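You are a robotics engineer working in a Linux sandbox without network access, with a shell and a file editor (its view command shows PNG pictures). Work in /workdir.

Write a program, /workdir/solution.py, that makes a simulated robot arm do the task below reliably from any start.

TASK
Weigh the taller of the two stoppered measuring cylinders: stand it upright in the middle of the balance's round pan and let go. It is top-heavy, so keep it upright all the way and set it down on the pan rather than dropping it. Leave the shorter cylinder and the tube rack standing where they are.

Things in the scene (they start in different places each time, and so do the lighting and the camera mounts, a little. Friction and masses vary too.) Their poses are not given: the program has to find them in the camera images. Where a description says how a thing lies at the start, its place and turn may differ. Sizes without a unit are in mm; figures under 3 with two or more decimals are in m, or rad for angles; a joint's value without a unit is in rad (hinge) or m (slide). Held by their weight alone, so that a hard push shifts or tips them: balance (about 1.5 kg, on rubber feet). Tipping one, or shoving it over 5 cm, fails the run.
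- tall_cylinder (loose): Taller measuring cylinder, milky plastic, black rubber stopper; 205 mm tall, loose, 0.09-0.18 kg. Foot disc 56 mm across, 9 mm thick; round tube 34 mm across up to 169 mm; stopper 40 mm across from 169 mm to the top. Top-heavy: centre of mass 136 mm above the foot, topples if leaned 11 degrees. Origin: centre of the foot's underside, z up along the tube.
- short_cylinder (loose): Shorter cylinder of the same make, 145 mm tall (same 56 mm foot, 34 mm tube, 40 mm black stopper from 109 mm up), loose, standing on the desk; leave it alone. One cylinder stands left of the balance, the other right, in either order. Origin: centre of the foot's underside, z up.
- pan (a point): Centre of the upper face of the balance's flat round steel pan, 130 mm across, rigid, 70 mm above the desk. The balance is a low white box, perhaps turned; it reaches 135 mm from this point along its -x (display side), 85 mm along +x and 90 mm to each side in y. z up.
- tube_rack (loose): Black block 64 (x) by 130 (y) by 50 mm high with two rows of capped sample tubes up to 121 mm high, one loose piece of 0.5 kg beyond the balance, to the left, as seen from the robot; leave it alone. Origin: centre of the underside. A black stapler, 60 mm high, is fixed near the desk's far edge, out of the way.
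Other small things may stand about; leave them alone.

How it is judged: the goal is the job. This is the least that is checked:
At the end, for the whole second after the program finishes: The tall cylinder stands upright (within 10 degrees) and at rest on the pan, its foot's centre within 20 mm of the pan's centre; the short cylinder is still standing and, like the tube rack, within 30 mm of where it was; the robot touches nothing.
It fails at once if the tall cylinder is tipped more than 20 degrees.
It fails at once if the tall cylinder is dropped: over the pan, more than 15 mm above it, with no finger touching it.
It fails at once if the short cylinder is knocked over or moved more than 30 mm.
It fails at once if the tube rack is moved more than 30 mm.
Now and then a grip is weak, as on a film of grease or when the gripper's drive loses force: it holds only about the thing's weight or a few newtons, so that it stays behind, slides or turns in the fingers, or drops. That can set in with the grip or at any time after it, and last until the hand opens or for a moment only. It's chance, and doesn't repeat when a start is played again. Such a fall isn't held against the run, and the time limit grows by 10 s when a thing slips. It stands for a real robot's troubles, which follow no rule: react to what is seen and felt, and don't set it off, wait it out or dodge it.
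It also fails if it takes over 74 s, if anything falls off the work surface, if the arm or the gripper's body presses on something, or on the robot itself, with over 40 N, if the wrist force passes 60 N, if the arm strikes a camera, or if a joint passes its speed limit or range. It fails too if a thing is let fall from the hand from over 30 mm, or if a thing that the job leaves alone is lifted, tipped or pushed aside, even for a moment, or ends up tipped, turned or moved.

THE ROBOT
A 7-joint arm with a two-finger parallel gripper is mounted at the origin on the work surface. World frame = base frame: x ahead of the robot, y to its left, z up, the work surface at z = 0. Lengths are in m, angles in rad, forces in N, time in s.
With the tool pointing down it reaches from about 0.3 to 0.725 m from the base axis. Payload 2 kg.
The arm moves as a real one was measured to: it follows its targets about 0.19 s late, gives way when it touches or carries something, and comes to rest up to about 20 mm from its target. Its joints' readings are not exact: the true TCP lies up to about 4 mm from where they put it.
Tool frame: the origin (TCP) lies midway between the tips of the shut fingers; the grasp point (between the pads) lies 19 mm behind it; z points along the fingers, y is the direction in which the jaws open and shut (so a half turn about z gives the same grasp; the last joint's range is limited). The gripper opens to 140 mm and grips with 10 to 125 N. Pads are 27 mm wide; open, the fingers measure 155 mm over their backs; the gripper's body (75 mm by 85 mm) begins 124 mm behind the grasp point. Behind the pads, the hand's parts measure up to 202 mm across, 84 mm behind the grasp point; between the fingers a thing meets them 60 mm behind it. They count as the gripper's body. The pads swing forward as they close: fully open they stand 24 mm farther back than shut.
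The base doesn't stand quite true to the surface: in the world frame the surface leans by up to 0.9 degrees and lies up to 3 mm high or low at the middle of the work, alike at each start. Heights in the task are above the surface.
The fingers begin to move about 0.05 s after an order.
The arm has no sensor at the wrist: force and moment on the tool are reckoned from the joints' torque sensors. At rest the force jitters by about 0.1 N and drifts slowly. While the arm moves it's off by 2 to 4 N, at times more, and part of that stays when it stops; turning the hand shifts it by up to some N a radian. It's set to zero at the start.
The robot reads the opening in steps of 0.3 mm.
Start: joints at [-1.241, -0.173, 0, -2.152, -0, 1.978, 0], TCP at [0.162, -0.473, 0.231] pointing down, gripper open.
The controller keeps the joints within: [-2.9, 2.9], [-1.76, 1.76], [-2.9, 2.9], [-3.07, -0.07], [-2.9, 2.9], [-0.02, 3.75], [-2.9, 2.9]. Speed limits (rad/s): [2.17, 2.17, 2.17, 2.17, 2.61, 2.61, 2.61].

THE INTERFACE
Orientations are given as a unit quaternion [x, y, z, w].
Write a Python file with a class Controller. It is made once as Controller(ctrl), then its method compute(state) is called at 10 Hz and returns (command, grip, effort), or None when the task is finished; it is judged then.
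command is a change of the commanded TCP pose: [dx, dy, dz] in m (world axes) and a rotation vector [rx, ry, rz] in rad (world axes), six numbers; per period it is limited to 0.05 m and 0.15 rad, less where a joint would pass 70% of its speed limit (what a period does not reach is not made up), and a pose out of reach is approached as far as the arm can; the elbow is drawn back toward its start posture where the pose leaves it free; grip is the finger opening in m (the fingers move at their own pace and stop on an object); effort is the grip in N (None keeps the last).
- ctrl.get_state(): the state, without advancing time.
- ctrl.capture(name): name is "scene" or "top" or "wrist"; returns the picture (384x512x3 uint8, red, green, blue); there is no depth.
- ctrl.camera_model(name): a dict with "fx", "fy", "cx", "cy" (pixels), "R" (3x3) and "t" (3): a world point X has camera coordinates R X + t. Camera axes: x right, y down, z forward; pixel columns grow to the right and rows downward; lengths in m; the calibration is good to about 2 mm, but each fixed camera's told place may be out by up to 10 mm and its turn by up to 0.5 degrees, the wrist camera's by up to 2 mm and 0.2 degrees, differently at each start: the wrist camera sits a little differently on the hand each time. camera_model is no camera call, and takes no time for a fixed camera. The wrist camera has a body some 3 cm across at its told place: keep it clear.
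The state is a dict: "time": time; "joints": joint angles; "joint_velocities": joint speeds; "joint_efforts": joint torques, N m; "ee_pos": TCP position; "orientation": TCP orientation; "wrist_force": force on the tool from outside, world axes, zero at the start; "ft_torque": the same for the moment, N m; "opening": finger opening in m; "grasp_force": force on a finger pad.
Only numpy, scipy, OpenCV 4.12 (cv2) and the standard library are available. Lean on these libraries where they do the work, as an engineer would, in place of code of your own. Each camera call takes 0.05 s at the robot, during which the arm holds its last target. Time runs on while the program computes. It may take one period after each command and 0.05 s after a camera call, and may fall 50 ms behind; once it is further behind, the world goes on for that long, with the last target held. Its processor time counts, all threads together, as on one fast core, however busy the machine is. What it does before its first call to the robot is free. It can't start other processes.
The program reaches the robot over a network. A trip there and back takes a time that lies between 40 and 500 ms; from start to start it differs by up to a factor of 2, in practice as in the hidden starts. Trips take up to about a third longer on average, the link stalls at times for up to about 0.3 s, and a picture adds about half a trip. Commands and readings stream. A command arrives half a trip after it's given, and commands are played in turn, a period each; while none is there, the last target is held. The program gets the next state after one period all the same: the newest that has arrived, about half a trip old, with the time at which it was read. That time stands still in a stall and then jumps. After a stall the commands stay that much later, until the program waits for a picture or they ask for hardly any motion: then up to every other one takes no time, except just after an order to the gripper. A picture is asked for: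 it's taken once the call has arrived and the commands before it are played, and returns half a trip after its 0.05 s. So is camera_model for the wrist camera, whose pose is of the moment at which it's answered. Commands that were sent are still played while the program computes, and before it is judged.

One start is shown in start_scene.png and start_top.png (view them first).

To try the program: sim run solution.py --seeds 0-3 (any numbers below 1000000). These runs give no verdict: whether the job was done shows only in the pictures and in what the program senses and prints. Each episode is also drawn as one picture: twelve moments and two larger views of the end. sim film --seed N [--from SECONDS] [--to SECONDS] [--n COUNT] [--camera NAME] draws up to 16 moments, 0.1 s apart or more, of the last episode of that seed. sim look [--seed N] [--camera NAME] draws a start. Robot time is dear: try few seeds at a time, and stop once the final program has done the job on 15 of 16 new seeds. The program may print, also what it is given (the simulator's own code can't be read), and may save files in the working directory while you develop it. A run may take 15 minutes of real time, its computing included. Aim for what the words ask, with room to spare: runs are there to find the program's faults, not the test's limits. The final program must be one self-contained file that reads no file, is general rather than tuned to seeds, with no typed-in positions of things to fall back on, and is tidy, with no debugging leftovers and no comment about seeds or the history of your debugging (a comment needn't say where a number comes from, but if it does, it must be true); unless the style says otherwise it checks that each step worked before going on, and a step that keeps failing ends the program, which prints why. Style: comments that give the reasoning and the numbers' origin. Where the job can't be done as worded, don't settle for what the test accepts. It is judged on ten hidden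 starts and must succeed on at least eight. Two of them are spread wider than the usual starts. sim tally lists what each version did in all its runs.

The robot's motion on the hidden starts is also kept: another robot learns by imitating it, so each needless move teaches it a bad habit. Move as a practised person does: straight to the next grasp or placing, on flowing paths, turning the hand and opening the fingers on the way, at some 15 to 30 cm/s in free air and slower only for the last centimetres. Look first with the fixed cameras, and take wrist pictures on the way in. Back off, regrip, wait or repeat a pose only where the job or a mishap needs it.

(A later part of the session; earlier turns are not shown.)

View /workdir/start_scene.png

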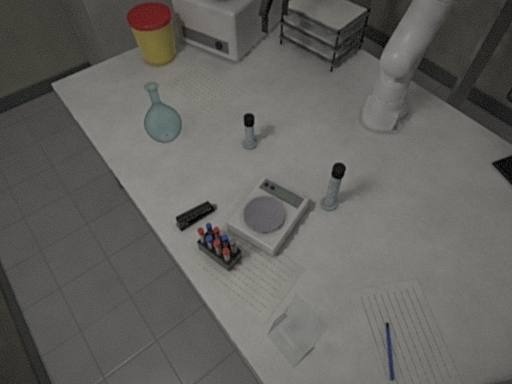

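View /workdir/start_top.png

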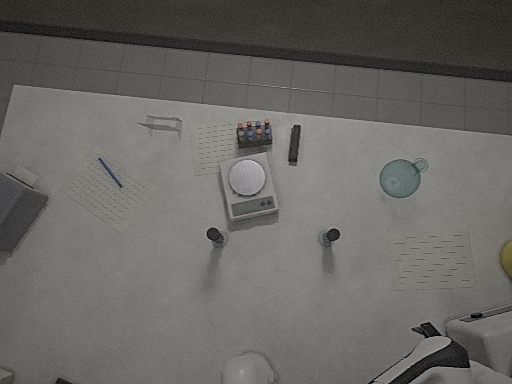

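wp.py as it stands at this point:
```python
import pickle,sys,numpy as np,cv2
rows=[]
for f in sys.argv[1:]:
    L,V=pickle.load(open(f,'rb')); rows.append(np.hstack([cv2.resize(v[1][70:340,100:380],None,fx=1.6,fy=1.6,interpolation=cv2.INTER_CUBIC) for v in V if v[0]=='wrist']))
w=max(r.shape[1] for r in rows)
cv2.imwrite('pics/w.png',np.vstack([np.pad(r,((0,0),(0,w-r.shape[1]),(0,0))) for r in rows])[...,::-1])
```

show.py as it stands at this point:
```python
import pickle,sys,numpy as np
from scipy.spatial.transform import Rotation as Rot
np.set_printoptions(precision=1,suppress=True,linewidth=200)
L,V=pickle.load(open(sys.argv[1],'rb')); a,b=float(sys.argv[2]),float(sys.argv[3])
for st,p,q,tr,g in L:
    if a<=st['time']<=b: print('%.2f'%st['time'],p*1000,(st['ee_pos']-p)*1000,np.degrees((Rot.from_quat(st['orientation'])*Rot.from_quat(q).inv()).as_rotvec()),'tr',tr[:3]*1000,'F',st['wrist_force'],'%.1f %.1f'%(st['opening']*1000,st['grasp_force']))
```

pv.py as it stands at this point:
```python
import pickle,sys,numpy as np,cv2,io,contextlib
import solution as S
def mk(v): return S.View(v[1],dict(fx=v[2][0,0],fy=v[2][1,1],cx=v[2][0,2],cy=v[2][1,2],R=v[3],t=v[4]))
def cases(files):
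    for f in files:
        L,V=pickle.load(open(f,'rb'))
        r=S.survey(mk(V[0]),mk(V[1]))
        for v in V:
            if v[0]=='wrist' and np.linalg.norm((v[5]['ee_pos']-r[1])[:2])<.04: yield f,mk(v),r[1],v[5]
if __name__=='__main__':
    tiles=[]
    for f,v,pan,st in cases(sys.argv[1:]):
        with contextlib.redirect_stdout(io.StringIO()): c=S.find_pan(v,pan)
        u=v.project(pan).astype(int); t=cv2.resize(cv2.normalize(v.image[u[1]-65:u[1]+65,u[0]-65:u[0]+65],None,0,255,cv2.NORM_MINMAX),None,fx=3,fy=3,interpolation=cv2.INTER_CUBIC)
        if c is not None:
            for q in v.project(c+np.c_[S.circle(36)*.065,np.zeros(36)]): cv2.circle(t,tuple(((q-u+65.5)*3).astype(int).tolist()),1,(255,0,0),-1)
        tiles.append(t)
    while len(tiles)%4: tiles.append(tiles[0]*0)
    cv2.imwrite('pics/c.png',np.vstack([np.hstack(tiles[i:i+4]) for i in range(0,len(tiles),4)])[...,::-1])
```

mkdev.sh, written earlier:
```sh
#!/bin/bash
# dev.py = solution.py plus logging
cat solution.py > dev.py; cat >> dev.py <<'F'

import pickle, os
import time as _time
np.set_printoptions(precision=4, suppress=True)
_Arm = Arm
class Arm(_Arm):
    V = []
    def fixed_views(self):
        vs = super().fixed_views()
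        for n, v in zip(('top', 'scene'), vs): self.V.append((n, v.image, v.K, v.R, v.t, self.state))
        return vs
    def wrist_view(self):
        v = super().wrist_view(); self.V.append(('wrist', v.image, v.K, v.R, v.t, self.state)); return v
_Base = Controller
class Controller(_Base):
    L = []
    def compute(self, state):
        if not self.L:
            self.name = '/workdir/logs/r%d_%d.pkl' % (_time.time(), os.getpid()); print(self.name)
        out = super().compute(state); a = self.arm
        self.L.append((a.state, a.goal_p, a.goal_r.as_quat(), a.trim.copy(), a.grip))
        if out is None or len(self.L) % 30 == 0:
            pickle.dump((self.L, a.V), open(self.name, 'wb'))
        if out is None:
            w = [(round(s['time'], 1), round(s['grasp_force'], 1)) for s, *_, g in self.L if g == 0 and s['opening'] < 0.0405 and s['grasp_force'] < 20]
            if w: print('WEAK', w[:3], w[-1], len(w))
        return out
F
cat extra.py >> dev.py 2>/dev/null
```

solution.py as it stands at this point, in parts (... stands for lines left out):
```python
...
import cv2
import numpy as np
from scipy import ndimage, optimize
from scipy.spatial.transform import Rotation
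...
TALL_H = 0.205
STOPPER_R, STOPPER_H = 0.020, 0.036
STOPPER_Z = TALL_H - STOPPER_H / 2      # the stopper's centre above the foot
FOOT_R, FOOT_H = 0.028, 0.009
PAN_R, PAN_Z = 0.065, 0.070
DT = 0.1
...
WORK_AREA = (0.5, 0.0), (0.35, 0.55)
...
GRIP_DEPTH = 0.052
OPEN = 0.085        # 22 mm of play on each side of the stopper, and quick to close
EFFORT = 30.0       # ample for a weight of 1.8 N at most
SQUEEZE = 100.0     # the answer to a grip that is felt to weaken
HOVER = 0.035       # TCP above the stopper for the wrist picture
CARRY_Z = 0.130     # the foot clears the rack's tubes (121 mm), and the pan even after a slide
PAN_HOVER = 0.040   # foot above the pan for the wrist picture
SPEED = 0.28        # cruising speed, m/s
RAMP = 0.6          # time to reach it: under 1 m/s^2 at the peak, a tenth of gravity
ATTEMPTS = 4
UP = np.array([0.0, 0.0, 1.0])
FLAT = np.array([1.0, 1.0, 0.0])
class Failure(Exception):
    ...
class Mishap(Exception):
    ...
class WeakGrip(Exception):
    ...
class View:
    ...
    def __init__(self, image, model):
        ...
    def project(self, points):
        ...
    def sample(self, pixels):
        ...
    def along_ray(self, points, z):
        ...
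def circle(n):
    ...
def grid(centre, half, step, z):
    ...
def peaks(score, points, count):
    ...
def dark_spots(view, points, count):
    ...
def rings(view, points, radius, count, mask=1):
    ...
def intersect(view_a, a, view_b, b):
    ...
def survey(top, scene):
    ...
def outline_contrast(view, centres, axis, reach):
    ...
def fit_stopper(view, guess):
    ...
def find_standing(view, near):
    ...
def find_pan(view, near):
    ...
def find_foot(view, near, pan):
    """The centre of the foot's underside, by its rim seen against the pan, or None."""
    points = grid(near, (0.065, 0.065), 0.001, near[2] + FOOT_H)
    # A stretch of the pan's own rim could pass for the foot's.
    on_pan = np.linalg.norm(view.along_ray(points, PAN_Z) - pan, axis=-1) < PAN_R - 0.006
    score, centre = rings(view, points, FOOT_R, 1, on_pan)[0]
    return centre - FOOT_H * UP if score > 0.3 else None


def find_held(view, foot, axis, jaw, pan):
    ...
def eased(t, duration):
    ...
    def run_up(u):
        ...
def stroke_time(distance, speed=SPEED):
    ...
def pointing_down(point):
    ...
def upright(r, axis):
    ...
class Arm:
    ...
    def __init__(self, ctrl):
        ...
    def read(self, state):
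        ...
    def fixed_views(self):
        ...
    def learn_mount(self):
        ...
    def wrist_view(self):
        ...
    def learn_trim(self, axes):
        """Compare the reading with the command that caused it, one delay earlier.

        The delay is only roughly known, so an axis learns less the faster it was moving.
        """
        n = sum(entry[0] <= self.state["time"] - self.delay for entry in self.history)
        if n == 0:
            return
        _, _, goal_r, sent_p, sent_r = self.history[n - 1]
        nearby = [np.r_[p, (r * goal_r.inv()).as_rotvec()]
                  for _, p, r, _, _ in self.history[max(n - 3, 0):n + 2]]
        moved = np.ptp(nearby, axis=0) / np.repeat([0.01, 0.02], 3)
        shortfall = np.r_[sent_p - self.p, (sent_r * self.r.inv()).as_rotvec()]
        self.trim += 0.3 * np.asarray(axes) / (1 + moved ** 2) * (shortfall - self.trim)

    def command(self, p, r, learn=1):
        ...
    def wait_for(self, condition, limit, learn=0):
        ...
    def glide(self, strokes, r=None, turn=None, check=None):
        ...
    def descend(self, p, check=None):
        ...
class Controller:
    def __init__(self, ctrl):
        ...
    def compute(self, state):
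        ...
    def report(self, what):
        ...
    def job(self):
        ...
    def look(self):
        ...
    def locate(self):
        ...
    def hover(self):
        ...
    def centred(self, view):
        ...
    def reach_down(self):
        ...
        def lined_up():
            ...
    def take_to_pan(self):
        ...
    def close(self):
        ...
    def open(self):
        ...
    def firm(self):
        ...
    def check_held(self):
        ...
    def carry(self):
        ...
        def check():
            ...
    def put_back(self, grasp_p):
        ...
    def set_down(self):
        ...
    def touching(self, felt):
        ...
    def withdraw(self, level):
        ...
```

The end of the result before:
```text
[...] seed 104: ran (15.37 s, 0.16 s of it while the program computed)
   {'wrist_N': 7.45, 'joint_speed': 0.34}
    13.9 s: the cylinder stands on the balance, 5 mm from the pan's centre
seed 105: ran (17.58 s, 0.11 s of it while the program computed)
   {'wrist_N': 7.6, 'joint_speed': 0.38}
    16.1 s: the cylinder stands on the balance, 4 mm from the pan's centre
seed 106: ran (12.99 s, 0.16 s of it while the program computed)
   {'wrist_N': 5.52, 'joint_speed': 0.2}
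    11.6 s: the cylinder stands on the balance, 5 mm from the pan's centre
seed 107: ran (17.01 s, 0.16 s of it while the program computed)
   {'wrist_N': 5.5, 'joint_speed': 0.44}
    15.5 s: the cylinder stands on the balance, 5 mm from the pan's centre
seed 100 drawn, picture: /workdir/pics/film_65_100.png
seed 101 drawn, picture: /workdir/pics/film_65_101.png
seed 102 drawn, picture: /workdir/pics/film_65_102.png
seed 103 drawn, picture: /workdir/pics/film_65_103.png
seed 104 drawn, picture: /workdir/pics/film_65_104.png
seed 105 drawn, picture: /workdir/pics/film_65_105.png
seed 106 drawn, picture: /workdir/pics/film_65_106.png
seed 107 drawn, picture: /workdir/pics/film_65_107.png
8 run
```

```bash
cd /workdir; sed -i 's/^cat solution.py > dev.py/cat ${1:-solution.py} > dev.py/' mkdev.sh; ./mkdev.sh solution_dbg.py; sim run dev.py --seeds 101 | tee out.txt; f=$(grep -o 'logs/r.*pkl' out.txt); python3 wp.py $f; python3 show.py $f 7.4 11.5
```

View /workdir/pics/film_65_101.png

View /workdir/pics/w.png

```text
seed 101: ran (14.37 s, 0.16 s of it while the program computed)
  peaks (forces smoothed over 0.04 s; joint_speed as a share of its limit): {'wrist_N': 7.24, 'joint_speed': 0.26}
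  printed:
    /workdir/logs/r1799218331_19146.pkl
      survey 1.627287857925696 [1.1488943499065556, 1.627287857925696] 0.04998362063681999
    delay 0.4539 (array([ 0.584 , -0.2002,  0.    ]), array([0.633, 0.11 , 0.07 ]))
      standing 0.9831745624542236 0.8500081300735474 [ 0.5777 -0.2014  0.1825] 0.187
    grasp 5.55 [ 0.0011 -0.0007  0.1539] [-0.0063  0.0029 -1.    ] [-0.0002 -0.0002  0.0009]
      pan 0.4735829 [0.6325 0.1045 0.07  ]
      held 0.7071624674797058 0.006 -0.002999999999999999
      foot 0.43775027990341187 [-0.003  0.001  0.   ]
    contact 10.7083 [ 0.0085 -0.0026 -0.005 ] 0.011052527715950361
      standing 0.9959788918495178 0.8741534948348999 [0.6427 0.1035 0.2608] 0.257
      pan 0.5360184 [0.6315 0.1095 0.07  ]
      foot 0.5198930501937866 [-0.004 -0.003  0.   ]
    13.0 s: the cylinder stands on the balance, 13 mm from the pan's centre
seed 101 drawn, picture: /workdir/pics/film_66_101.png
1 run
7.45 [625.5  69.1 283.9] [ -24.5 -125.6   -3.6] [-0.2 -0.4  0.5] tr [-2.2  2.4  7.2] F [-2.1 -1.6 -2.4] 39.0 29.6
7.56 [628.9  88.  283.3] [ -24.6 -117.4   -1.5] [-0.1 -0.4  0.4] tr [-1.9  2.4  7.1] F [-2.3 -2.1 -1.6] 39.0 29.6
7.66 [631.2 101.  281. ] [ -23.4 -105.5    2. ] [ 0.1 -0.4  0.3] tr [-1.6  2.4  6.9] F [-2.1 -2.1 -2.1] 39.0 29.6
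7.76 [632.4 107.8 276.9] [-20.9 -87.2   7. ] [ 0.3 -0.4  0.2] tr [-1.3  2.4  6.7] F [-1.6 -1.7 -0.8] 39.0 29.6
7.86 [632.8 109.9 272. ] [-17.4 -64.   12.6] [ 0.6 -0.3  0.1] tr [-0.9  2.4  6.6] F [-1.4 -1.9 -1. ] 39.0 29.6
7.97 [632.8 110.1 267.6] [-13.6 -38.1  17. ] [ 1.  -0.2  0.1] tr [-0.4  2.4  6.6] F [-2.2 -0.9 -2.3] 39.0 29.6
8.07 [632.8 110.1 264.9] [-10.5 -18.5  18.8] [ 1.2 -0.1  0. ] tr [0.3 2.4 6.6] F [-1.9 -1.5 -0.4] 39.0 29.6
8.17 [632.8 110.1 264. ] [-7.7 -5.  17.5] [ 1.3 -0.   0. ] tr [1.1 2.3 6.6] F [-1.6 -0.6 -0.1] 39.0 29.6
8.27 [632.8 110.1 263.9] [-5.8  2.9 13.7] [1.3 0.2 0. ] tr [1.9 2.  6.5] F [-1.4 -0.8 -1.1] 39.0 29.5
8.76 [632.8 109.6 260.9] [-4.9  3.8  2.5] [ 0.5  1.2 -0.1] tr [3.4 1.1 6.5] F [-1.9 -0.9 -0.6] 39.0 29.5
8.84 [632.7 107.3 254.9] [-4.4  6.3  8.9] [ 0.5  1.2 -0.1] tr [4.3 0.3 6.5] F [-2.1 -0.5 -0.6] 39.0 29.5
8.84 [632.5 105.  246.9] [-4.3  8.6 16.9] [ 0.5  1.2 -0.1] tr [ 4.9 -0.2  6.5] F [-2.1 -0.5 -0.6] 39.0 29.5
9.11 [632.5 104.5 240.2] [-3.8  9.4 24.3] [ 0.5  1.1 -0.1] tr [ 5.3 -0.7  6.5] F [-2.  -0.3 -0.3] 39.0 29.5
9.22 [632.5 104.5 236.1] [-3.7  9.3 28.4] [ 0.5  1.1 -0.1] tr [ 5.9 -1.3  6.5] F [-2.1 -0.  -0.3] 39.0 29.5
9.31 [632.5 104.5 233.7] [-3.7  9.2 30.8] [ 0.5  1.1 -0.1] tr [ 6.7 -3.1  6.5] F [-2.2  0.  -0.7] 39.0 29.5
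9.42 [632.5 104.5 231.7] [-3.6  8.5 32.5] [ 0.4  1.1 -0.2] tr [ 7.3 -4.3  6.5] F [-1.9  0.7  0.2] 39.0 29.5
9.51 [632.5 104.5 229.7] [-3.2  7.1 33.4] [ 0.2  1.1 -0.3] tr [ 7.6 -4.9  6.5] F [-2.4  0.5 -0.2] 39.0 29.5
9.61 [632.5 104.5 227.7] [-0.8  5.2 32. ] [ 0.2  0.9 -0.5] tr [ 7.1 -5.2  6.5] F [-2.4 -0.3  0.5] 39.0 29.5
9.72 [632.5 104.5 225.7] [ 1.3  2.9 26.8] [ 0.1  0.8 -0.7] tr [ 6.4 -4.9  6.5] F [-1.6 -0.5  0.3] 39.0 29.5
9.82 [632.5 104.5 223.7] [ 2.3  1.4 21.4] [ 0.   0.8 -0.8] tr [ 5.8 -4.8  6.5] F [-2.9 -0.3  0.2] 39.0 29.5
9.92 [632.5 104.5 221.7] [ 3.   0.4 17.8] [-0.1  0.7 -0.9] tr [ 5.4 -4.8  6.5] F [-1.9 -1.2  0.3] 39.0 29.5
10.01 [632.5 104.5 219.7] [ 3.7 -0.3 16.6] [-0.1  0.6 -1. ] tr [ 4.9 -4.7  6.5] F [-2.3 -1.5  0.2] 39.0 29.5
10.10 [632.5 104.5 217.7] [ 4.7 -1.1 16.5] [-0.2  0.4 -1. ] tr [ 4.2 -4.6  6.5] F [-1.4 -1.3  0.3] 39.0 29.5
10.22 [632.5 104.5 215.7] [ 5.6 -1.8 16.1] [-0.3  0.2 -1.1] tr [ 3.1 -4.1  6.5] F [-1.6 -1.2 -0. ] 39.0 29.5
10.32 [632.5 104.5 213.7] [ 6.  -2.1 15.9] [-0.3  0.2 -1.1] tr [ 2.1 -3.7  6.5] F [-1.1 -0.2  0.2] 39.0 29.5
10.42 [632.5 104.5 211.7] [ 6.2 -2.  15.3] [-0.4  0.1 -1.1] tr [ 1.2 -3.4  6.5] F [-1.9 -1.   0.4] 39.0 29.5
10.52 [632.5 104.5 209.7] [ 6.7 -1.6 15.4] [-0.4 -0.1 -1.1] tr [ 0.3 -3.3  6.5] F [-1.6 -1.7  1.2] 39.0 29.5
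10.59 [632.5 104.5 207.7] [ 7.4 -1.2 17.3] [-0.4 -0.2 -1. ] tr [-0.8 -3.3  6.5] F [-2.1 -1.1  2.1] 39.0 29.8
10.71 [632.5 104.5 221. ] [ 7.4 -1.2  4. ] [-0.5 -0.4 -1. ] tr [-0.8 -3.3  6.5] F [-2.2 -0.8  3. ] 39.0 29.9
10.82 [632.5 104.5 221. ] [ 7.  -1.1  4. ] [-0.5 -0.5 -1. ] tr [-0.8 -3.3  6.5] F [-1.4 -0.8  3.9] 39.0 29.9
10.92 [632.5 104.5 221. ] [ 6.7 -1.   3.9] [-0.6 -0.7 -0.9] tr [-0.8 -3.3  6.5] F [-1.5 -0.8  5. ] 39.0 30.0
11.01 [632.5 104.5 221. ] [ 6.4 -0.9  3.9] [-0.6 -0.9 -0.9] tr [-0.8 -3.3  6.5] F [-1.3 -0.8  5.6] 39.0 30.0
11.12 [632.5 104.5 221. ] [ 6.1 -0.9  3.9] [-0.7 -1.  -0.8] tr [-0.8 -3.3  6.5] F [-0.9 -0.6  6.5] 39.0 30.2
11.20 [632.5 104.5 221. ] [ 5.8 -0.9  3.9] [-0.7 -1.2 -0.7] tr [-0.8 -3.3  6.5] F [-1.4 -0.4  6.8] 39.0 30.3
11.30 [632.5 104.5 221. ] [ 5.1 -0.9  4.1] [-0.7 -1.2 -0.6] tr [-0.8 -3.3  6.5] F [-1.6 -0.3 -0.5] 44.9 0.0
11.41 [632.5 104.5 221.5] [ 4.6 -1.8  2.7] [-0.8 -1.1 -0.6] tr [-2.1 -2.8  5.6] F [-1.8 -0.4 -0.1] 71.8 0.0
```

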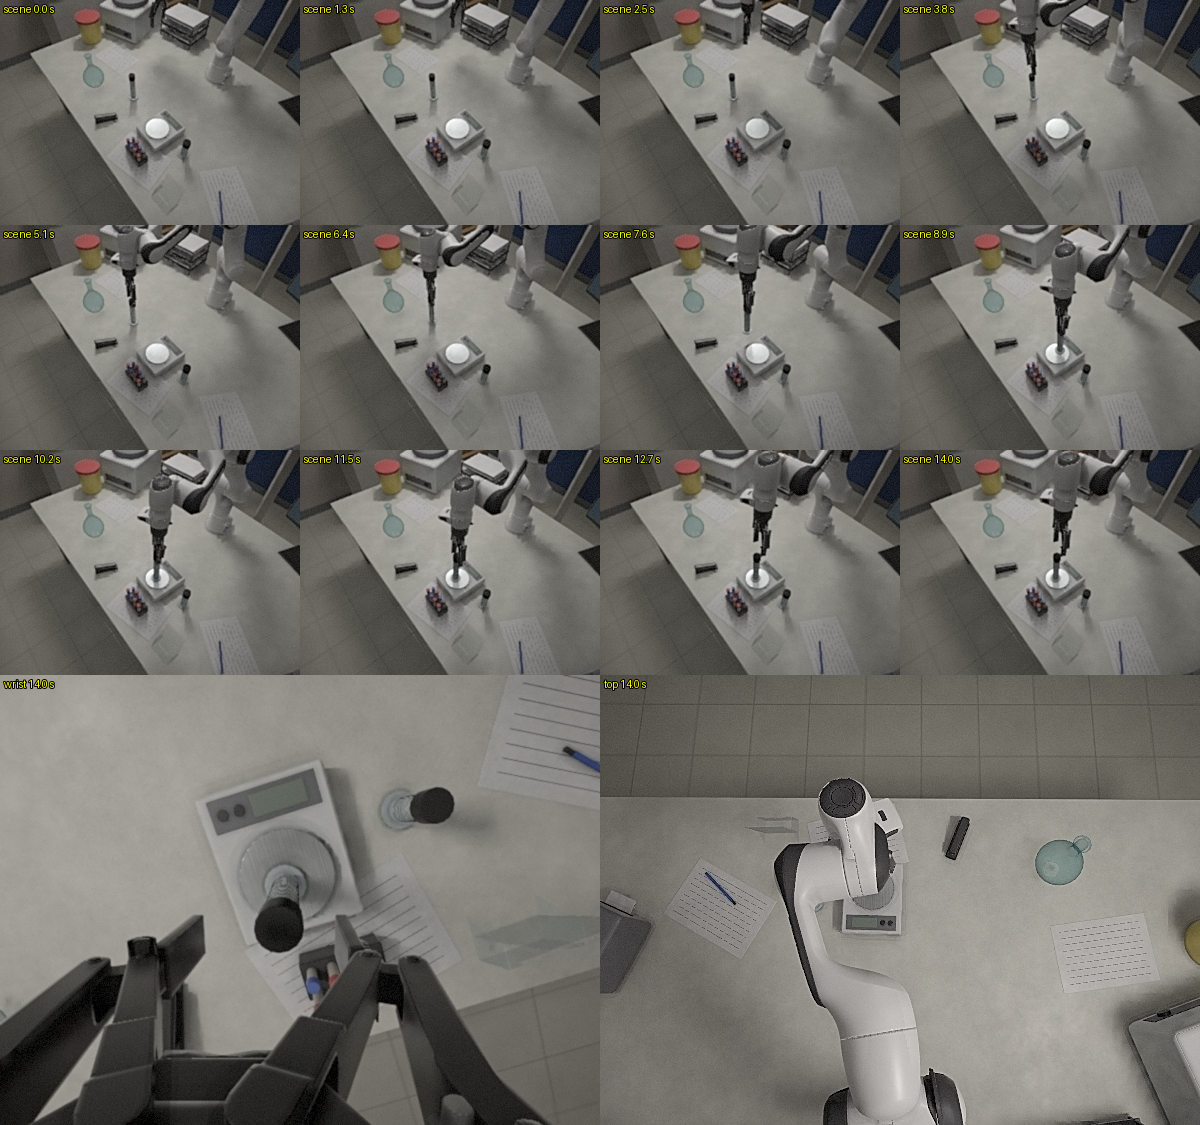

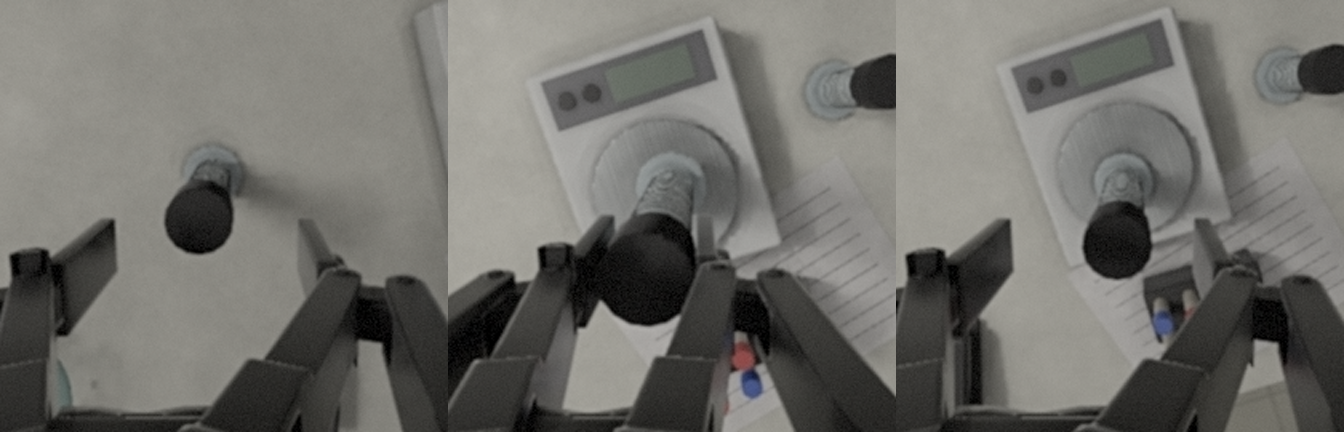

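```bash
cd /workdir; sed -i 's/self.trim += 0.3 \*/self.trim += 0.12 */' solution_dbg.py; ./mkdev.sh solution_dbg.py; for s in 101 34-35 43 32; do sim run dev.py --seeds $s | grep -e ran -e contact -e grasp -e ' s: ' -e logs -e WEAK; done
```

```text
seed 101: ran (14.27 s, 0.16 s of it while the program computed)
    /workdir/logs/r1799218367_19952.pkl
    grasp 5.55 [0.0019 0.0017 0.1537] [-0.0158 -0.0063 -0.9999] [0.0007 0.0005 0.0007]
    contact 10.5917 [ 0.0035 -0.003  -0.0007] 0.011318445408195293
    12.9 s: the cylinder stands on the balance, 10 mm from the pan's centre
seed 34: ran (17.6 s, 0.1 s of it while the program computed)
    /workdir/logs/r1799218382_20671.pkl
    grasp 8.0167 [-0.0004  0.0036  0.1541] [-0.01   -0.0129 -0.9999] [0.     0.0025 0.0011]
    contact 13.5083 [ 0.0001 -0.0052 -0.0019] 0.008129005773141962
    16.1 s: the cylinder stands on the balance, 8 mm from the pan's centre
seed 35: ran (15.52 s, 0.15 s of it while the program computed)
    /workdir/logs/r1799218382_20670.pkl
    grasp 6.4417 [0.0022 0.005  0.1533] [-0.0053 -0.014  -0.9999] [0.     0.0032 0.0003]
    contact 11.6167 [-0.0011  0.0049  0.0028] 0.014875883686584712
    14.0 s: the cylinder stands on the balance, 10 mm from the pan's centre
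seed 43: ran (16.05 s, 0.17 s of it while the program computed)
    /workdir/logs/r1799218401_22334.pkl
    grasp 7.2 [0.0009 0.0022 0.1542] [-0.0078 -0.0092 -0.9999] [0.     0.0009 0.0012]
    contact 12.15 [-0.0019 -0.0014 -0.0014] 0.008518837279440694
    14.6 s: the cylinder stands on the balance, 6 mm from the pan's centre
seed 32: ran (13.7 s, 0.16 s of it while the program computed)
    /workdir/logs/r1799218417_23329.pkl
    grasp 5.3417 [-0.0008  0.0034  0.1545] [-0.009  -0.0097 -0.9999] [0.0028 0.0006 0.0015]
    contact 10.3 [0.0025 0.0024 0.0026] 0.010670206305461533
    12.3 s: the cylinder stands on the balance, 8 mm from the pan's centre
```

```bash
cd /workdir; python3 show.py logs/r1799218382_20670.pkl 7.8 11.8; cat > res.py <<'E'
import pickle,glob,numpy as np,io,contextlib
import solution as S
from pv import mk
from scipy.spatial.transform import Rotation as Rot
np.set_printoptions(precision=1,suppress=True,linewidth=200)
# error budget along travel / radial: pan seen at picture 2 less picture 3; foot less pan in picture 3
for f in sorted(glob.glob('logs/r*'))[20:]:
    L,V=pickle.load(open(f,'rb')); W=[v for v in V if v[0]=='wrist']
    if len(W)!=3: continue
    r=S.survey(mk(V[0]),mk(V[1])); p2=S.find_pan(mk(W[1]),r[1]); p3=S.find_pan(mk(W[2]),r[1])
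    if p2 is None or p3 is None: continue
    ft=S.find_foot(mk(W[2]),p3,p3)
    if ft is None: continue
    rad=p3*[1,1,0]/np.linalg.norm(p3[:2]); tan=np.cross([0,0,1],rad)*np.sign(p3[1]-r[0][1]); B=np.array([rad,tan])
    print(f[-9:],'pan2-pan3',B@(p2-p3)*1000,'foot-pan3',B@(ft-p3)*1000,'foot-pan2',B@(ft-p2)*1000,'qd',np.array(W[1][5]['joint_velocities'])*1000)
E
python3 res.py
```

```text
7.84 [449.3 -63.5 283.3] [ -26.6 -146.5  -44.7] [-0.1 -1.3  0.9] tr [-0.9 -2.9  1.1] F [ 1.1  0.1 -1.4] 39.2 31.8
7.94 [454.9 -39.2 283.3] [ -31.1 -165.7  -26.6] [-0.3 -1.4  1.3] tr [-1.1 -2.9  1.2] F [-0.1 -0.2 -2.3] 39.2 31.8
8.05 [460.6 -14.8 283.3] [ -34.3 -178.9  -13.7] [-0.3 -1.5  1.5] tr [-1.2 -2.9  1.4] F [-0.9 -0.8 -1.5] 39.2 31.8
8.14 [466.2   9.5 283.3] [ -36.5 -188.6   -8.4] [-0.5 -1.3  1.6] tr [-1.2 -2.9  1.8] F [-1.1 -2.  -0.7] 39.2 31.8
8.25 [471.8  33.7 283.3] [ -36.5 -189.8   -6.6] [-0.8 -0.9  1.7] tr [-1.2 -2.8  2.4] F [-1.  -0.5 -0.4] 39.2 31.8
8.35 [476.9  55.6 283.2] [ -35.4 -187.1   -6.4] [-1.1 -0.7  1.8] tr [-1.2 -2.8  3. ] F [-0.4 -0.3 -1.3] 39.2 31.8
8.44 [480.8  72.6 282.1] [ -33.9 -180.6   -5.8] [-1.2 -0.5  1.8] tr [-1.3 -2.8  3.6] F [-0.2 -0.6 -0.6] 39.2 31.8
8.51 [483.3  83.4 279.2] [ -33.  -174.5   -3.5] [-1.2 -0.5  1.8] tr [-1.3 -2.7  4.2] F [ 1.6 -0.1 -0.2] 39.2 31.8
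8.60 [484.5  88.5 274.7] [ -30.3 -156.9    0.2] [-1.2 -0.4  1.7] tr [-1.3 -2.7  4.9] F [ 1.7 -0.6 -1.2] 39.2 31.8
8.75 [484.7  89.6 269.8] [ -25.5 -122.     5.9] [-1.4 -0.5  1.5] tr [-1.3 -2.7  5.3] F [ 1.  -0.2 -1.6] 39.2 31.8
8.84 [484.8  89.6 265.9] [ -22.3 -100.2   11.4] [-1.5 -0.6  1.4] tr [-1.2 -2.7  5.6] F [ 0.9 -1.2 -1.3] 39.2 31.8
8.95 [484.8  89.6 263.8] [-17.7 -74.6  15.4] [-1.6 -0.8  1.2] tr [-1.1 -2.6  5.7] F [-0.4 -0.4 -0. ] 39.2 31.8
9.02 [484.8  89.6 263.3] [-14.6 -59.4  16.6] [-1.6 -0.9  1.1] tr [-0.9 -2.6  5.8] F [0.4 0.7 0.1] 39.2 31.8
9.87 [484.9  89.8 260.3] [-7.7 -6.7  3.5] [-0.   1.2  0.2] tr [ 0.  -1.8  5.8] F [ 0.7 -0.2 -0.1] 39.2 31.8
10.03 [485.8  90.3 254.3] [-8.6 -6.9  9.6] [-0.   1.2  0.2] tr [ 0.8 -1.1  5.8] F [ 0.7 -0.1 -0.5] 39.2 31.8
10.12 [486.7  90.9 246.3] [-9.5 -7.2 17.5] [-0.   1.2  0.2] tr [ 1.5 -0.6  5.8] F [ 0.6  0.1 -0.5] 39.2 31.8
10.20 [486.9  91.1 238.3] [-9.7 -7.2 25.6] [-0.   1.2  0.2] tr [ 2.2 -0.2  5.8] F [ 0.6 -0.1 -0.4] 39.2 31.8
10.32 [486.9  91.1 233.1] [-9.7 -7.2 30.7] [-0.   1.2  0.2] tr [2.7 0.2 5.8] F [ 0.6 -0.1 -0.4] 39.2 31.8
10.41 [486.9  91.1 230. ] [-9.7 -7.3 33.8] [-0.   1.2  0.2] tr [3.2 0.6 5.8] F [ 0.6 -0.1 -0.6] 39.2 31.8
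10.52 [486.9  91.1 228. ] [-9.7 -7.  35.8] [0.  1.2 0.2] tr [3.7 1.  5.8] F [ 0.4  0.  -0.7] 39.2 31.8
10.62 [486.9  91.1 226. ] [-8.9 -5.8 37.1] [0.1 1.1 0.2] tr [4.1 1.2 5.8] F [-0.4 -0.1 -1.2] 39.2 31.8
10.72 [486.9  91.1 224. ] [-6.2 -3.3 36.2] [0.4 0.9 0.1] tr [4.3 1.2 5.8] F [-0.4  0.4 -0.2] 39.2 31.8
10.80 [486.9  91.1 222. ] [-4.2 -1.5 33.9] [0.5 0.9 0.1] tr [4.4 1.2 5.8] F [-0.7  0.2  1.3] 39.2 31.8
10.91 [486.9  91.1 220. ] [-2.4  0.6 27.4] [0.8 0.9 0. ] tr [4.5 0.9 5.8] F [0.4 0.1 0.3] 39.2 31.8
11.01 [486.9  91.1 218. ] [-1.7  1.6 22. ] [0.9 1.  0. ] tr [4.5 0.7 5.8] F [ 0.7 -0.7 -0.4] 39.0 29.8
11.12 [486.9  91.1 216. ] [-1.3  2.  18.5] [ 0.9  1.1 -0. ] tr [4.5 0.4 5.8] F [1.4 0.8 0.4] 38.7 36.1
11.23 [486.9  91.1 214. ] [-0.9  2.5 17.7] [ 0.9  1.  -0. ] tr [4.5 0.2 5.8] F [1.5 0.3 0.3] 38.7 35.7
11.30 [486.9  91.1 212. ] [-0.6  2.7 18.8] [ 0.9  0.9 -0.1] tr [ 4.5 -0.   5.8] F [1.4 0.7 0.2] 38.7 35.7
11.39 [486.9  91.1 210. ] [-0.4  2.8 19.7] [ 0.9  0.8 -0.1] tr [ 4.5 -0.2  5.8] F [1.  0.3 0.5] 38.7 35.8
11.49 [486.9  91.1 208. ] [-0.2  2.8 20.2] [ 0.8  0.7 -0.1] tr [ 4.5 -0.4  5.8] F [-0.   0.3  3.7] 38.7 36.2
11.62 [486.9  91.1 224.2] [0.4 2.9 4. ] [ 0.7  0.6 -0.1] tr [ 4.5 -0.4  5.8] F [-0.4  0.1  3.3] 38.7 36.1
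11.72 [486.9  91.1 224.2] [0.6 2.9 3.9] [ 0.7  0.5 -0.1] tr [ 4.5 -0.4  5.8] F [-0.9 -0.2  4.9] 38.7 36.3
11.78 [486.9  91.1 224.2] [0.8 3.  3.9] [ 0.7  0.5 -0.1] tr [ 4.5 -0.4  5.8] F [-0.8 -0.3  5.2] 38.7 36.4
25121.pkl pan2-pan3 [2.  1.6] foot-pan3 [3.9 4.1] foot-pan2 [1.9 2.6] qd [ 49.1  31.6 -48.   29.   -0.2   0.6   0.8]
25123.pkl pan2-pan3 [0.  0.5] foot-pan3 [-0.2 -2. ] foot-pan2 [-0.2 -2.5] qd [ 47.6  -1.9 -55.1 -31.4  -0.6  39.2   1. ]
25125.pkl pan2-pan3 [2.8 1.5] foot-pan3 [1.  6.2] foot-pan2 [-1.8  4.8] qd [-13.7   0.4  14.5  -1.8  -0.3   5.7  -3.3]
25126.pkl pan2-pan3 [-0.2  1.6] foot-pan3 [5.1 0.1] foot-pan2 [ 5.3 -1.4] qd [ 19.5   8.6 -26.7   2.7   1.7   1.5  -1. ]
26251.pkl pan2-pan3 [-1.  1.] foot-pan3 [-2.  4.] foot-pan2 [-1.  3.] qd [ -0.2 -17.8   0.6 -11.4   0.9   1.8  -7. ]
26254.pkl pan2-pan3 [ 3.3 -2.1] foot-pan3 [ 5.6 -5.4] foot-pan2 [ 2.4 -3.3] qd [ 36.6  -2.6 -39.7   7.5   2.7  -2.6  -1.6]
26407.pkl pan2-pan3 [4.6 0.1] foot-pan3 [0.2 1. ] foot-pan2 [-4.4  0.8] qd [-3.   0.9 15.6 -5.9  1.2 14.2 -0.3]
26496.pkl pan2-pan3 [2.5 0.5] foot-pan3 [ 38.2 -13.4] foot-pan2 [ 35.7 -13.9] qd [ 14.7 -13.8 -14.1 -52.   -1.1  45.6  10.4]
27170.pkl pan2-pan3 [1.4 0.8] foot-pan3 [ 3.3 -1.4] foot-pan2 [ 1.9 -2.2] qd [  7.6  -0.6 -12.9  -0.5   4.9  -0.1  -3.2]
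27259.pkl pan2-pan3 [2.5 0. ] foot-pan3 [36.6 -8.4] foot-pan2 [34.1 -8.4] qd [-0.7 -2.4  0.8  2.   1.1  1.6 -1.9]
27315.pkl pan2-pan3 [0. 0.] foot-pan3 [-3.1  1.8] foot-pan2 [-3.1  1.8] qd [  0.8 -12.8  -0.1 -63.1   2.1  46.7  -5.6]
27401.pkl pan2-pan3 [ 5.5 -0.7] foot-pan3 [6.6 4.2] foot-pan2 [1.1 4.9] qd [ 0.8 -1.7  0.4 16.2 -1.   0.7 -8.1]
_5086.pkl pan2-pan3 [1.1 4.5] foot-pan3 [6.2 8.9] foot-pan2 [5.1 4.4] qd [ 58.1   1.  -68.3 -18.5   0.3  17.6   5. ]
_5998.pkl pan2-pan3 [0.7 4. ] foot-pan3 [2.3 7.7] foot-pan2 [1.6 3.7] qd [ 61.3  -2.8 -79.6 -12.8   0.5  19.1   0.1]
_6908.pkl pan2-pan3 [0.2 1.5] foot-pan3 [3.2 1.6] foot-pan2 [3.  0.1] qd [ 43.   12.9 -47.7  -0.8   0.    0.2   0.8]
_9689.pkl pan2-pan3 [1.6 5. ] foot-pan3 [4.1 3.9] foot-pan2 [ 2.5 -1.1] qd [ 72.9   0.  -72.7 -12.5  -0.5  27.2  10.4]
19146.pkl pan2-pan3 [ 0.1 -5.1] foot-pan3 [  6.3 -10.2] foot-pan2 [ 6.2 -5.1] qd [ 47.1   6.4 -42.   19.1  -5.1   1.1   6. ]
19952.pkl pan2-pan3 [-1.1 -3.4] foot-pan3 [ 4.4 -9.9] foot-pan2 [ 5.5 -6.5] qd [ 40.9  -0.6 -38.7   7.5   1.    0.6   0.5]
20670.pkl pan2-pan3 [0.4 2.5] foot-pan3 [7.1 5.9] foot-pan2 [6.7 3.4] qd [ 25.    2.1 -22.6   0.8  -1.2  -1.    4.8]
20671.pkl pan2-pan3 [1.2 2.2] foot-pan3 [-0.3  8.1] foot-pan2 [-1.4  5.8] qd [-14.7   2.   12.6   0.2   2.5   1.9  -4.6]
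22334.pkl pan2-pan3 [ 2.8 -1.9] foot-pan3 [5.2 1.3] foot-pan2 [2.4 3.2] qd [-1.2  0.2  0.1  9.8 -2.6  0.6 -4.1]
23329.pkl pan2-pan3 [2.  1.6] foot-pan3 [7.  0.2] foot-pan2 [ 5.  -1.3] qd [ 42.9   7.8 -34.3  10.9   0.6   0.6  15.4]
```

```bash
cd /workdir; python3 - <<'E'
s=open('solution.py').read()
def rep(a,b):
    global s
    assert s.count(a)==1,a
    s=s.replace(a,b)
rep("        self.trim += 0.3 * np","        # A fifth a period: any faster and it winds up while a joint sticks, then overshoots.\n        self.trim += 0.2 * np")
rep('''    """The centre of the foot's underside, by its rim seen against the pan, or None."""''','''    """The centre of the foot's underside, by its rim seen against the pan, or None.
    `near` is where it would be if it were straight below the stopper."""''')
rep("""    # A stretch of the pan's own rim could pass for the foot's.
    on_pan = np.linalg.norm(view.along_ray(points, PAN_Z) - pan, axis=-1) < PAN_R - 0.006
    score, centre = rings(view, points, FOOT_R, 1, on_pan)[0]
""","""
    def distance_from(centre):
        return np.linalg.norm(view.along_ray(points, centre[2]) - centre, axis=-1)

    # The rims of the pan and of the stopper could pass for the foot's.
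    clear = distance_from(pan) < PAN_R - 0.006
    for z in (TALL_H - STOPPER_H, TALL_H):
        clear &= distance_from(near + z * UP) > STOPPER_R + 0.003
    score, centre = rings(view, points, FOOT_R, 1, clear)[0]
""")
open('solution.py','w').write(s)
E
cat > res2.py <<'E'
import pickle,glob,numpy as np
import solution as S
from pv import mk
from scipy.spatial.transform import Rotation as Rot
np.set_printoptions(precision=1,suppress=True,linewidth=200)
A=[];B=[]
for f in sorted(glob.glob('logs/r*'))[2:]:
    L,V=pickle.load(open(f,'rb')); W=[v for v in V if v[0]=='wrist']
    if len(W)!=3: continue
    r=S.survey(mk(V[0]),mk(V[1])); v2,v3=mk(W[1]),mk(W[2]); p2=S.find_pan(v2,r[1]); p3=S.find_pan(v3,r[1])
    st=W[1][5]
    if p2 is None or p3 is None or st['opening']>.05: continue
    R=Rot.from_quat(st['orientation']); g=st['ee_pos']+R.apply([0,0,.1535])
    ft,ax=S.find_held(v2,g,R.apply([0,0,-1]),R.apply([0,1,0]),p2)
    A.append(np.r_[R.inv().apply(ft-g)*1000,np.degrees(R.inv().apply(ax)[0])])
    pl=S.find_standing(v3,p3); ff=S.find_foot(v3,pl,p3); B.append((ff-pl)[:2]*1000 if ff is not None else [np.nan]*2)
print(np.c_[A,B])
E
python3 res2.py
```

```text
[[-2.5 -1.7  0.  -0.  -9.  -2. ]
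 [-0.2 -4.   6.1 -0.  -4.  -2. ]
 [ 0.9 -0.5 -0.  -0.  -2.  -4. ]
 [-1.7  1.3  2.1 -0.  -5.  -2. ]
 [-4.7 -1.2  2.1  0.  -7.   1. ]
 [-1.7  1.  -0.   0.  -3.  -2. ]
 [ 1.1  2.7  4.1 -0.  -3.  -4. ]
 [-3.   0.3  4.   0.  -4.  -1. ]
 [-0.   0.  -2.  -0.  -3.  -3. ]
 [-2.  -0.   8.  -0.  -2.  -2. ]
 [-1.3 -0.6  0.   0.  -4.   1. ]
 [-7.4  0.9 -2.   0.  -3.  -2. ]
 [-3.  -0.  -2.   0.  -5.   0. ]
 [-1.  -0.  10.  -0.  -3.  -2. ]
 [-1.   0.  -2.   0.  -4.  -2. ]
 [-0.5 -1.9  6.   0.  -4.  -2. ]
 [-1.4 -0.4  0.  -0.  -6.  -3. ]
 [-0.2  0.3 10.1 -0.  -5.  -2. ]
 [-2.8  0.7  4.  -0.  -3.  -2. ]
 [-1.6 -0.4  4.1  0.  -5.  -3. ]
 [ 0.   0.   8.  -0.  -3.  -2. ]
 [-2.6  4.7  2.1 -0.  -4.   1. ]
 [ 0.3 -0.5  2.   0.  -4.  -2. ]
 [ 2.  -0.   4.  -0.   nan  nan]
 [-2.  -0.   0.  -0.  -4.  -1. ]
 [-2.  -0.  -2.  -0.  -1.   0. ]
 [-3.2 -0.   0.1 -0.  -4.  -3. ]
 [-1.6 -1.3  0.   0.  -5.  -1. ]
 [-8.7 -3.6 38.1  0.  -6.  -2. ]
 [-8.2 -3.7 16.  -0.  -9.   4. ]
 [-2.  -0.   4.   0.  -6.   0. ]
 [-7.3 -3.2 34.1  0.   4.   0. ]
 [ 0.8  0.  10.1  0.  -4.  -3. ]
 [ 2.8  2.5 10.   0.  -3.  -2. ]
 [-0.2  4.5  2.1 -0.  -3.   0. ]
 [-0.8  2.1  4.   0.  -2.  -2. ]
 [-1.  -0.3  0.   0.  -5.  -1. ]
 [-0.8  2.7  0.  -0.  -3.  -1. ]]
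```

```bash
cd /workdir; md5sum solution.py; sim run solution.py --seeds 200-207 > f1.txt; grep -v -e printed -e drawn f1.txt| sed 's/peaks.*limit)://'
```

```bash
cd /workdir; sim run solution.py --seeds 208-215 > f2.txt; grep -v -e printed -e drawn f2.txt| sed 's/peaks.*limit)://'; python3 - <<'E'
import re,cv2,numpy as np
fs=re.findall(r'picture: (\S+)',open('f1.txt').read()+open('f2.txt').read())
T=[]
for f in fs:
    im=cv2.imread(f); a=im[0:225,0:300][20:190,40:260]; b=im[450:675,900:1200][20:190,40:260]; w=cv2.resize(im[740:1000,150:410],(170,170))
    T.append(np.hstack([a,b,w]))
while len(T)%3: T.append(T[0]*0)
cv2.imwrite('pics/final.png',np.vstack([np.hstack(T[i:i+3]) for i in range(0,len(T),3)]))
E
```

View /workdir/pics/final.png

```text
b5349c01616b0e996bb8c6ceb7b970e7  solution.py
seed 200: ran (15.54 s, 0.17 s of it while the program computed)
   {'wrist_N': 7.59, 'joint_speed': 0.35}
    14.1 s: the cylinder stands on the balance, 3 mm from the pan's centre
seed 201: ran (16.17 s, 0.18 s of it while the program computed)
   {'wrist_N': 7.16, 'joint_speed': 0.34}
    14.7 s: the cylinder stands on the balance, 2 mm from the pan's centre
seed 202: ran (16.82 s, 0.11 s of it while the program computed)
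   {'wrist_N': 8.25, 'joint_speed': 0.3}
    15.3 s: the cylinder stands on the balance, 1 mm from the pan's centre
seed 203: ran (15.89 s, 0.12 s of it while the program computed)
   {'wrist_N': 5.87, 'joint_speed': 0.38}
    14.5 s: the cylinder stands on the balance, 4 mm from the pan's centre
seed 204: ran (18.3 s, 0.1 s of it while the program computed)
   {'wrist_N': 7.23, 'joint_speed': 0.36}
    16.8 s: the cylinder stands on the balance, 5 mm from the pan's centre
seed 205: ran (14.82 s, 0.17 s of it while the program computed)
   {'wrist_N': 7.27, 'joint_speed': 0.28}
    13.4 s: the cylinder stands on the balance, 4 mm from the pan's centre
seed 206: ran (17.97 s, 0.11 s of it while the program computed)
   {'wrist_N': 8.18, 'joint_speed': 0.4}
    16.5 s: the cylinder stands on the balance, 3 mm from the pan's centre
seed 207: ran (17.49 s, 0.11 s of it while the program computed)
   {'wrist_N': 8.7, 'joint_speed': 0.37}
    16.0 s: the cylinder stands on the balance, 6 mm from the pan's centre
8 run
```

```text
seed 208: ran (22.91 s, 0.12 s of it while the program computed)
   {'wrist_N': 7.67, 'joint_speed': 0.52}
    10.0 s: the cylinder is not in the fingers
    21.4 s: the cylinder stands on the balance, 6 mm from the pan's centre
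seed 209: ran (14.67 s, 0.19 s of it while the program computed)
   {'wrist_N': 7.66, 'joint_speed': 0.2}
    13.2 s: the cylinder stands on the balance, 10 mm from the pan's centre
seed 210: ran (15.31 s, 0.16 s of it while the program computed)
   {'wrist_N': 8.37, 'joint_speed': 0.24}
    13.8 s: the cylinder stands on the balance, 3 mm from the pan's centre
seed 211: ran (15.72 s, 0.11 s of it while the program computed)
   {'wrist_N': 7.12, 'joint_speed': 0.34}
    14.3 s: the cylinder stands on the balance, 6 mm from the pan's centre
seed 212: ran (14.62 s, 0.11 s of it while the program computed)
   {'wrist_N': 8.72, 'joint_speed': 0.21}
    13.2 s: the cylinder stands on the balance, 6 mm from the pan's centre
seed 213: ran (14.4 s, 0.17 s of it while the program computed)
   {'wrist_N': 9.01, 'joint_speed': 0.21}
    12.9 s: the cylinder stands on the balance, 4 mm from the pan's centre
seed 214: ran (16.04 s, 0.11 s of it while the program computed)
   {'wrist_N': 5.31, 'joint_speed': 0.36}
    14.6 s: the cylinder stands on the balance, 6 mm from the pan's centre
seed 215: ran (14.98 s, 0.14 s of it while the program computed)
   {'wrist_N': 6.65, 'joint_speed': 0.31}
    13.5 s: the cylinder stands on the balance, 4 mm from the pan's centre
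8 run
```

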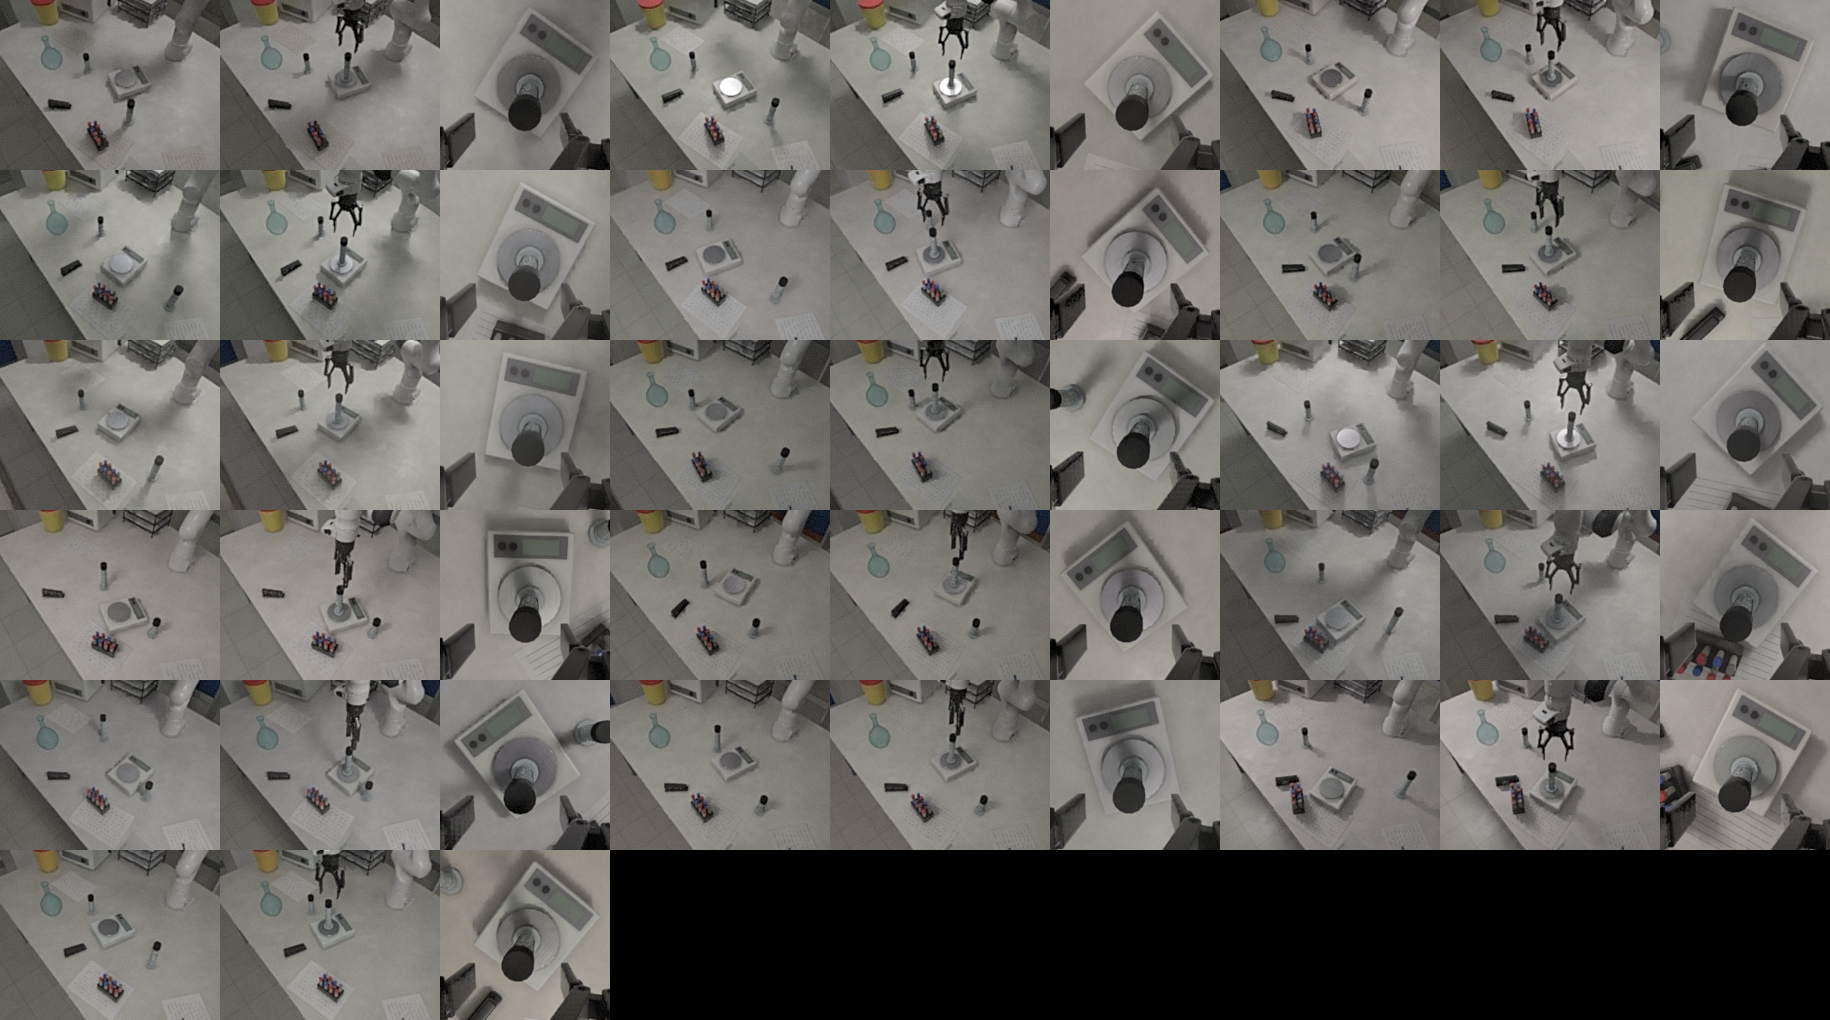

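```bash
cd /workdir; sim film --seed 208 --from 8.2 --to 14.2 --n 16 --camera scene; cp pics/$(ls -t pics | grep part | head -1) pics/last.png; sim tally | tail -20; md5sum solution.py; grep -n "print(\|open(" solution.py
```

View /workdir/pics/last.png

```text
picture: /workdir/pics/part_1_208.png
versions 1-6: 38 runs
version 7, dev.py: 12 runs, on seeds 32-43; peak wrist force 10 N, highest fall 0 mm, largest shift of a thing to be left alone 0 mm
version 8, inj.py: 1 runs, on seeds 3; peak wrist force 5 N, highest fall 0 mm, largest shift of a thing to be left alone 0 mm
version 9, inj.py: 1 runs, on seeds 1; peak wrist force 6 N, highest fall 0 mm, largest shift of a thing to be left alone 0 mm
version 10, inj.py: 1 runs, on seeds 5; peak wrist force 8 N, highest fall 0 mm, largest shift of a thing to be left alone 0 mm
version 11, inj.py: 1 runs, on seeds 20; peak wrist force 7 N, highest fall 72 mm, largest shift of a thing to be left alone 0 mm
version 12, inj.py: 1 runs, on seeds 24; peak wrist force 7 N, highest fall 0 mm, largest shift of a thing to be left alone 0 mm
version 13, inj.py: 1 runs, on seeds 3; peak wrist force 4 N, highest fall 0 mm, largest shift of a thing to be left alone 0 mm
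version 14, inj.py: 1 runs, on seeds 21; peak wrist force 3 N, highest fall 101 mm, largest shift of a thing to be left alone 0 mm
version 15, solution.py: 8 runs, on seeds 100-107; peak wrist force 8 N, highest fall 0 mm, largest shift of a thing to be left alone 0 mm
version 16, dev.py: 1 runs, on seeds 101; peak wrist force 7 N, highest fall 0 mm, largest shift of a thing to be left alone 0 mm
version 17, dev.py: 5 runs, on seeds 32,34-35,43,101; peak wrist force 9 N, highest fall 0 mm, largest shift of a thing to be left alone 0 mm
version 18, solution.py as it stands: 16 runs, on seeds 200-215; peak wrist force 9 N, highest fall 0 mm, largest shift of a thing to be left alone 0 mm
b5349c01616b0e996bb8c6ceb7b970e7  solution.py
434:            print("Stopped:", why)
438:        print(f"{self.arm.state['time']:.1f} s: {what}")
454:                    yield from self.open()
561:    def open(self):
617:        yield from self.open()
```

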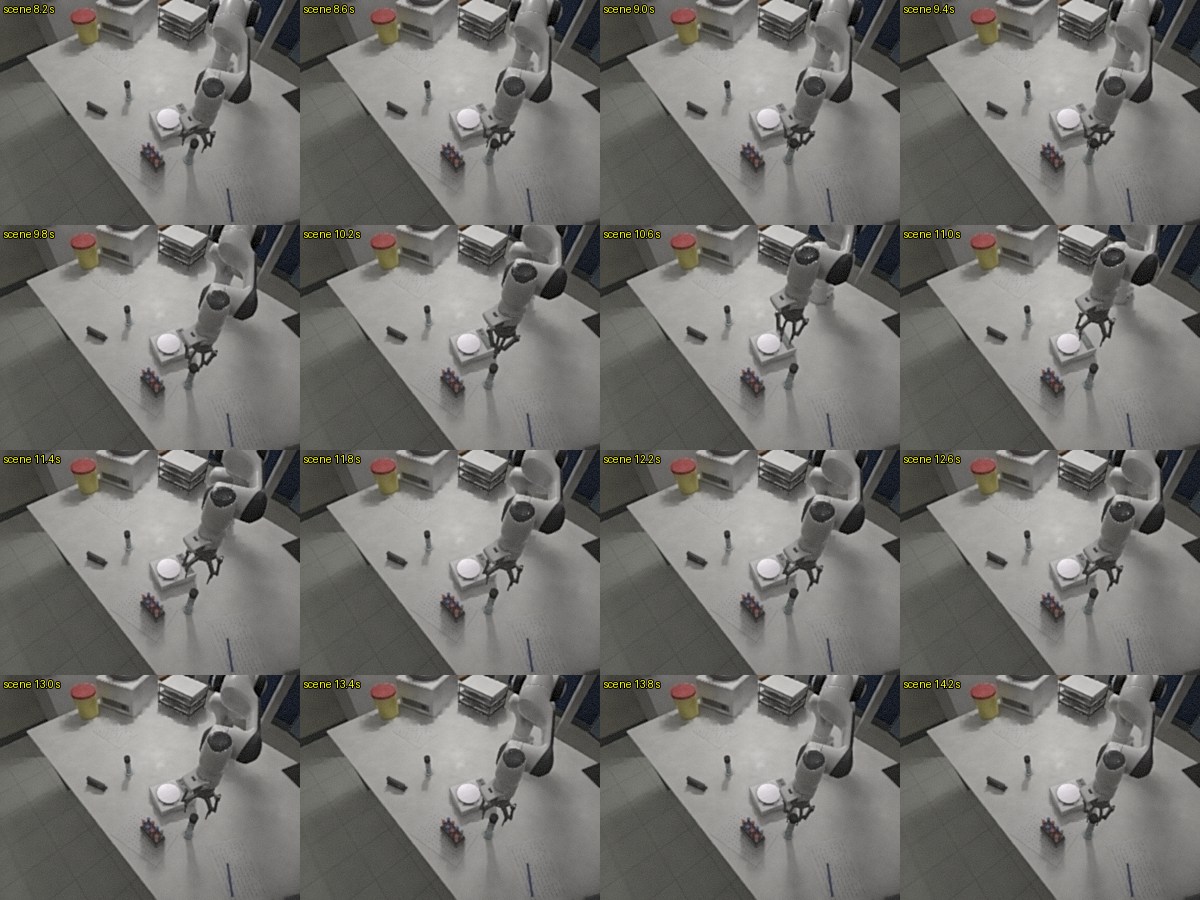

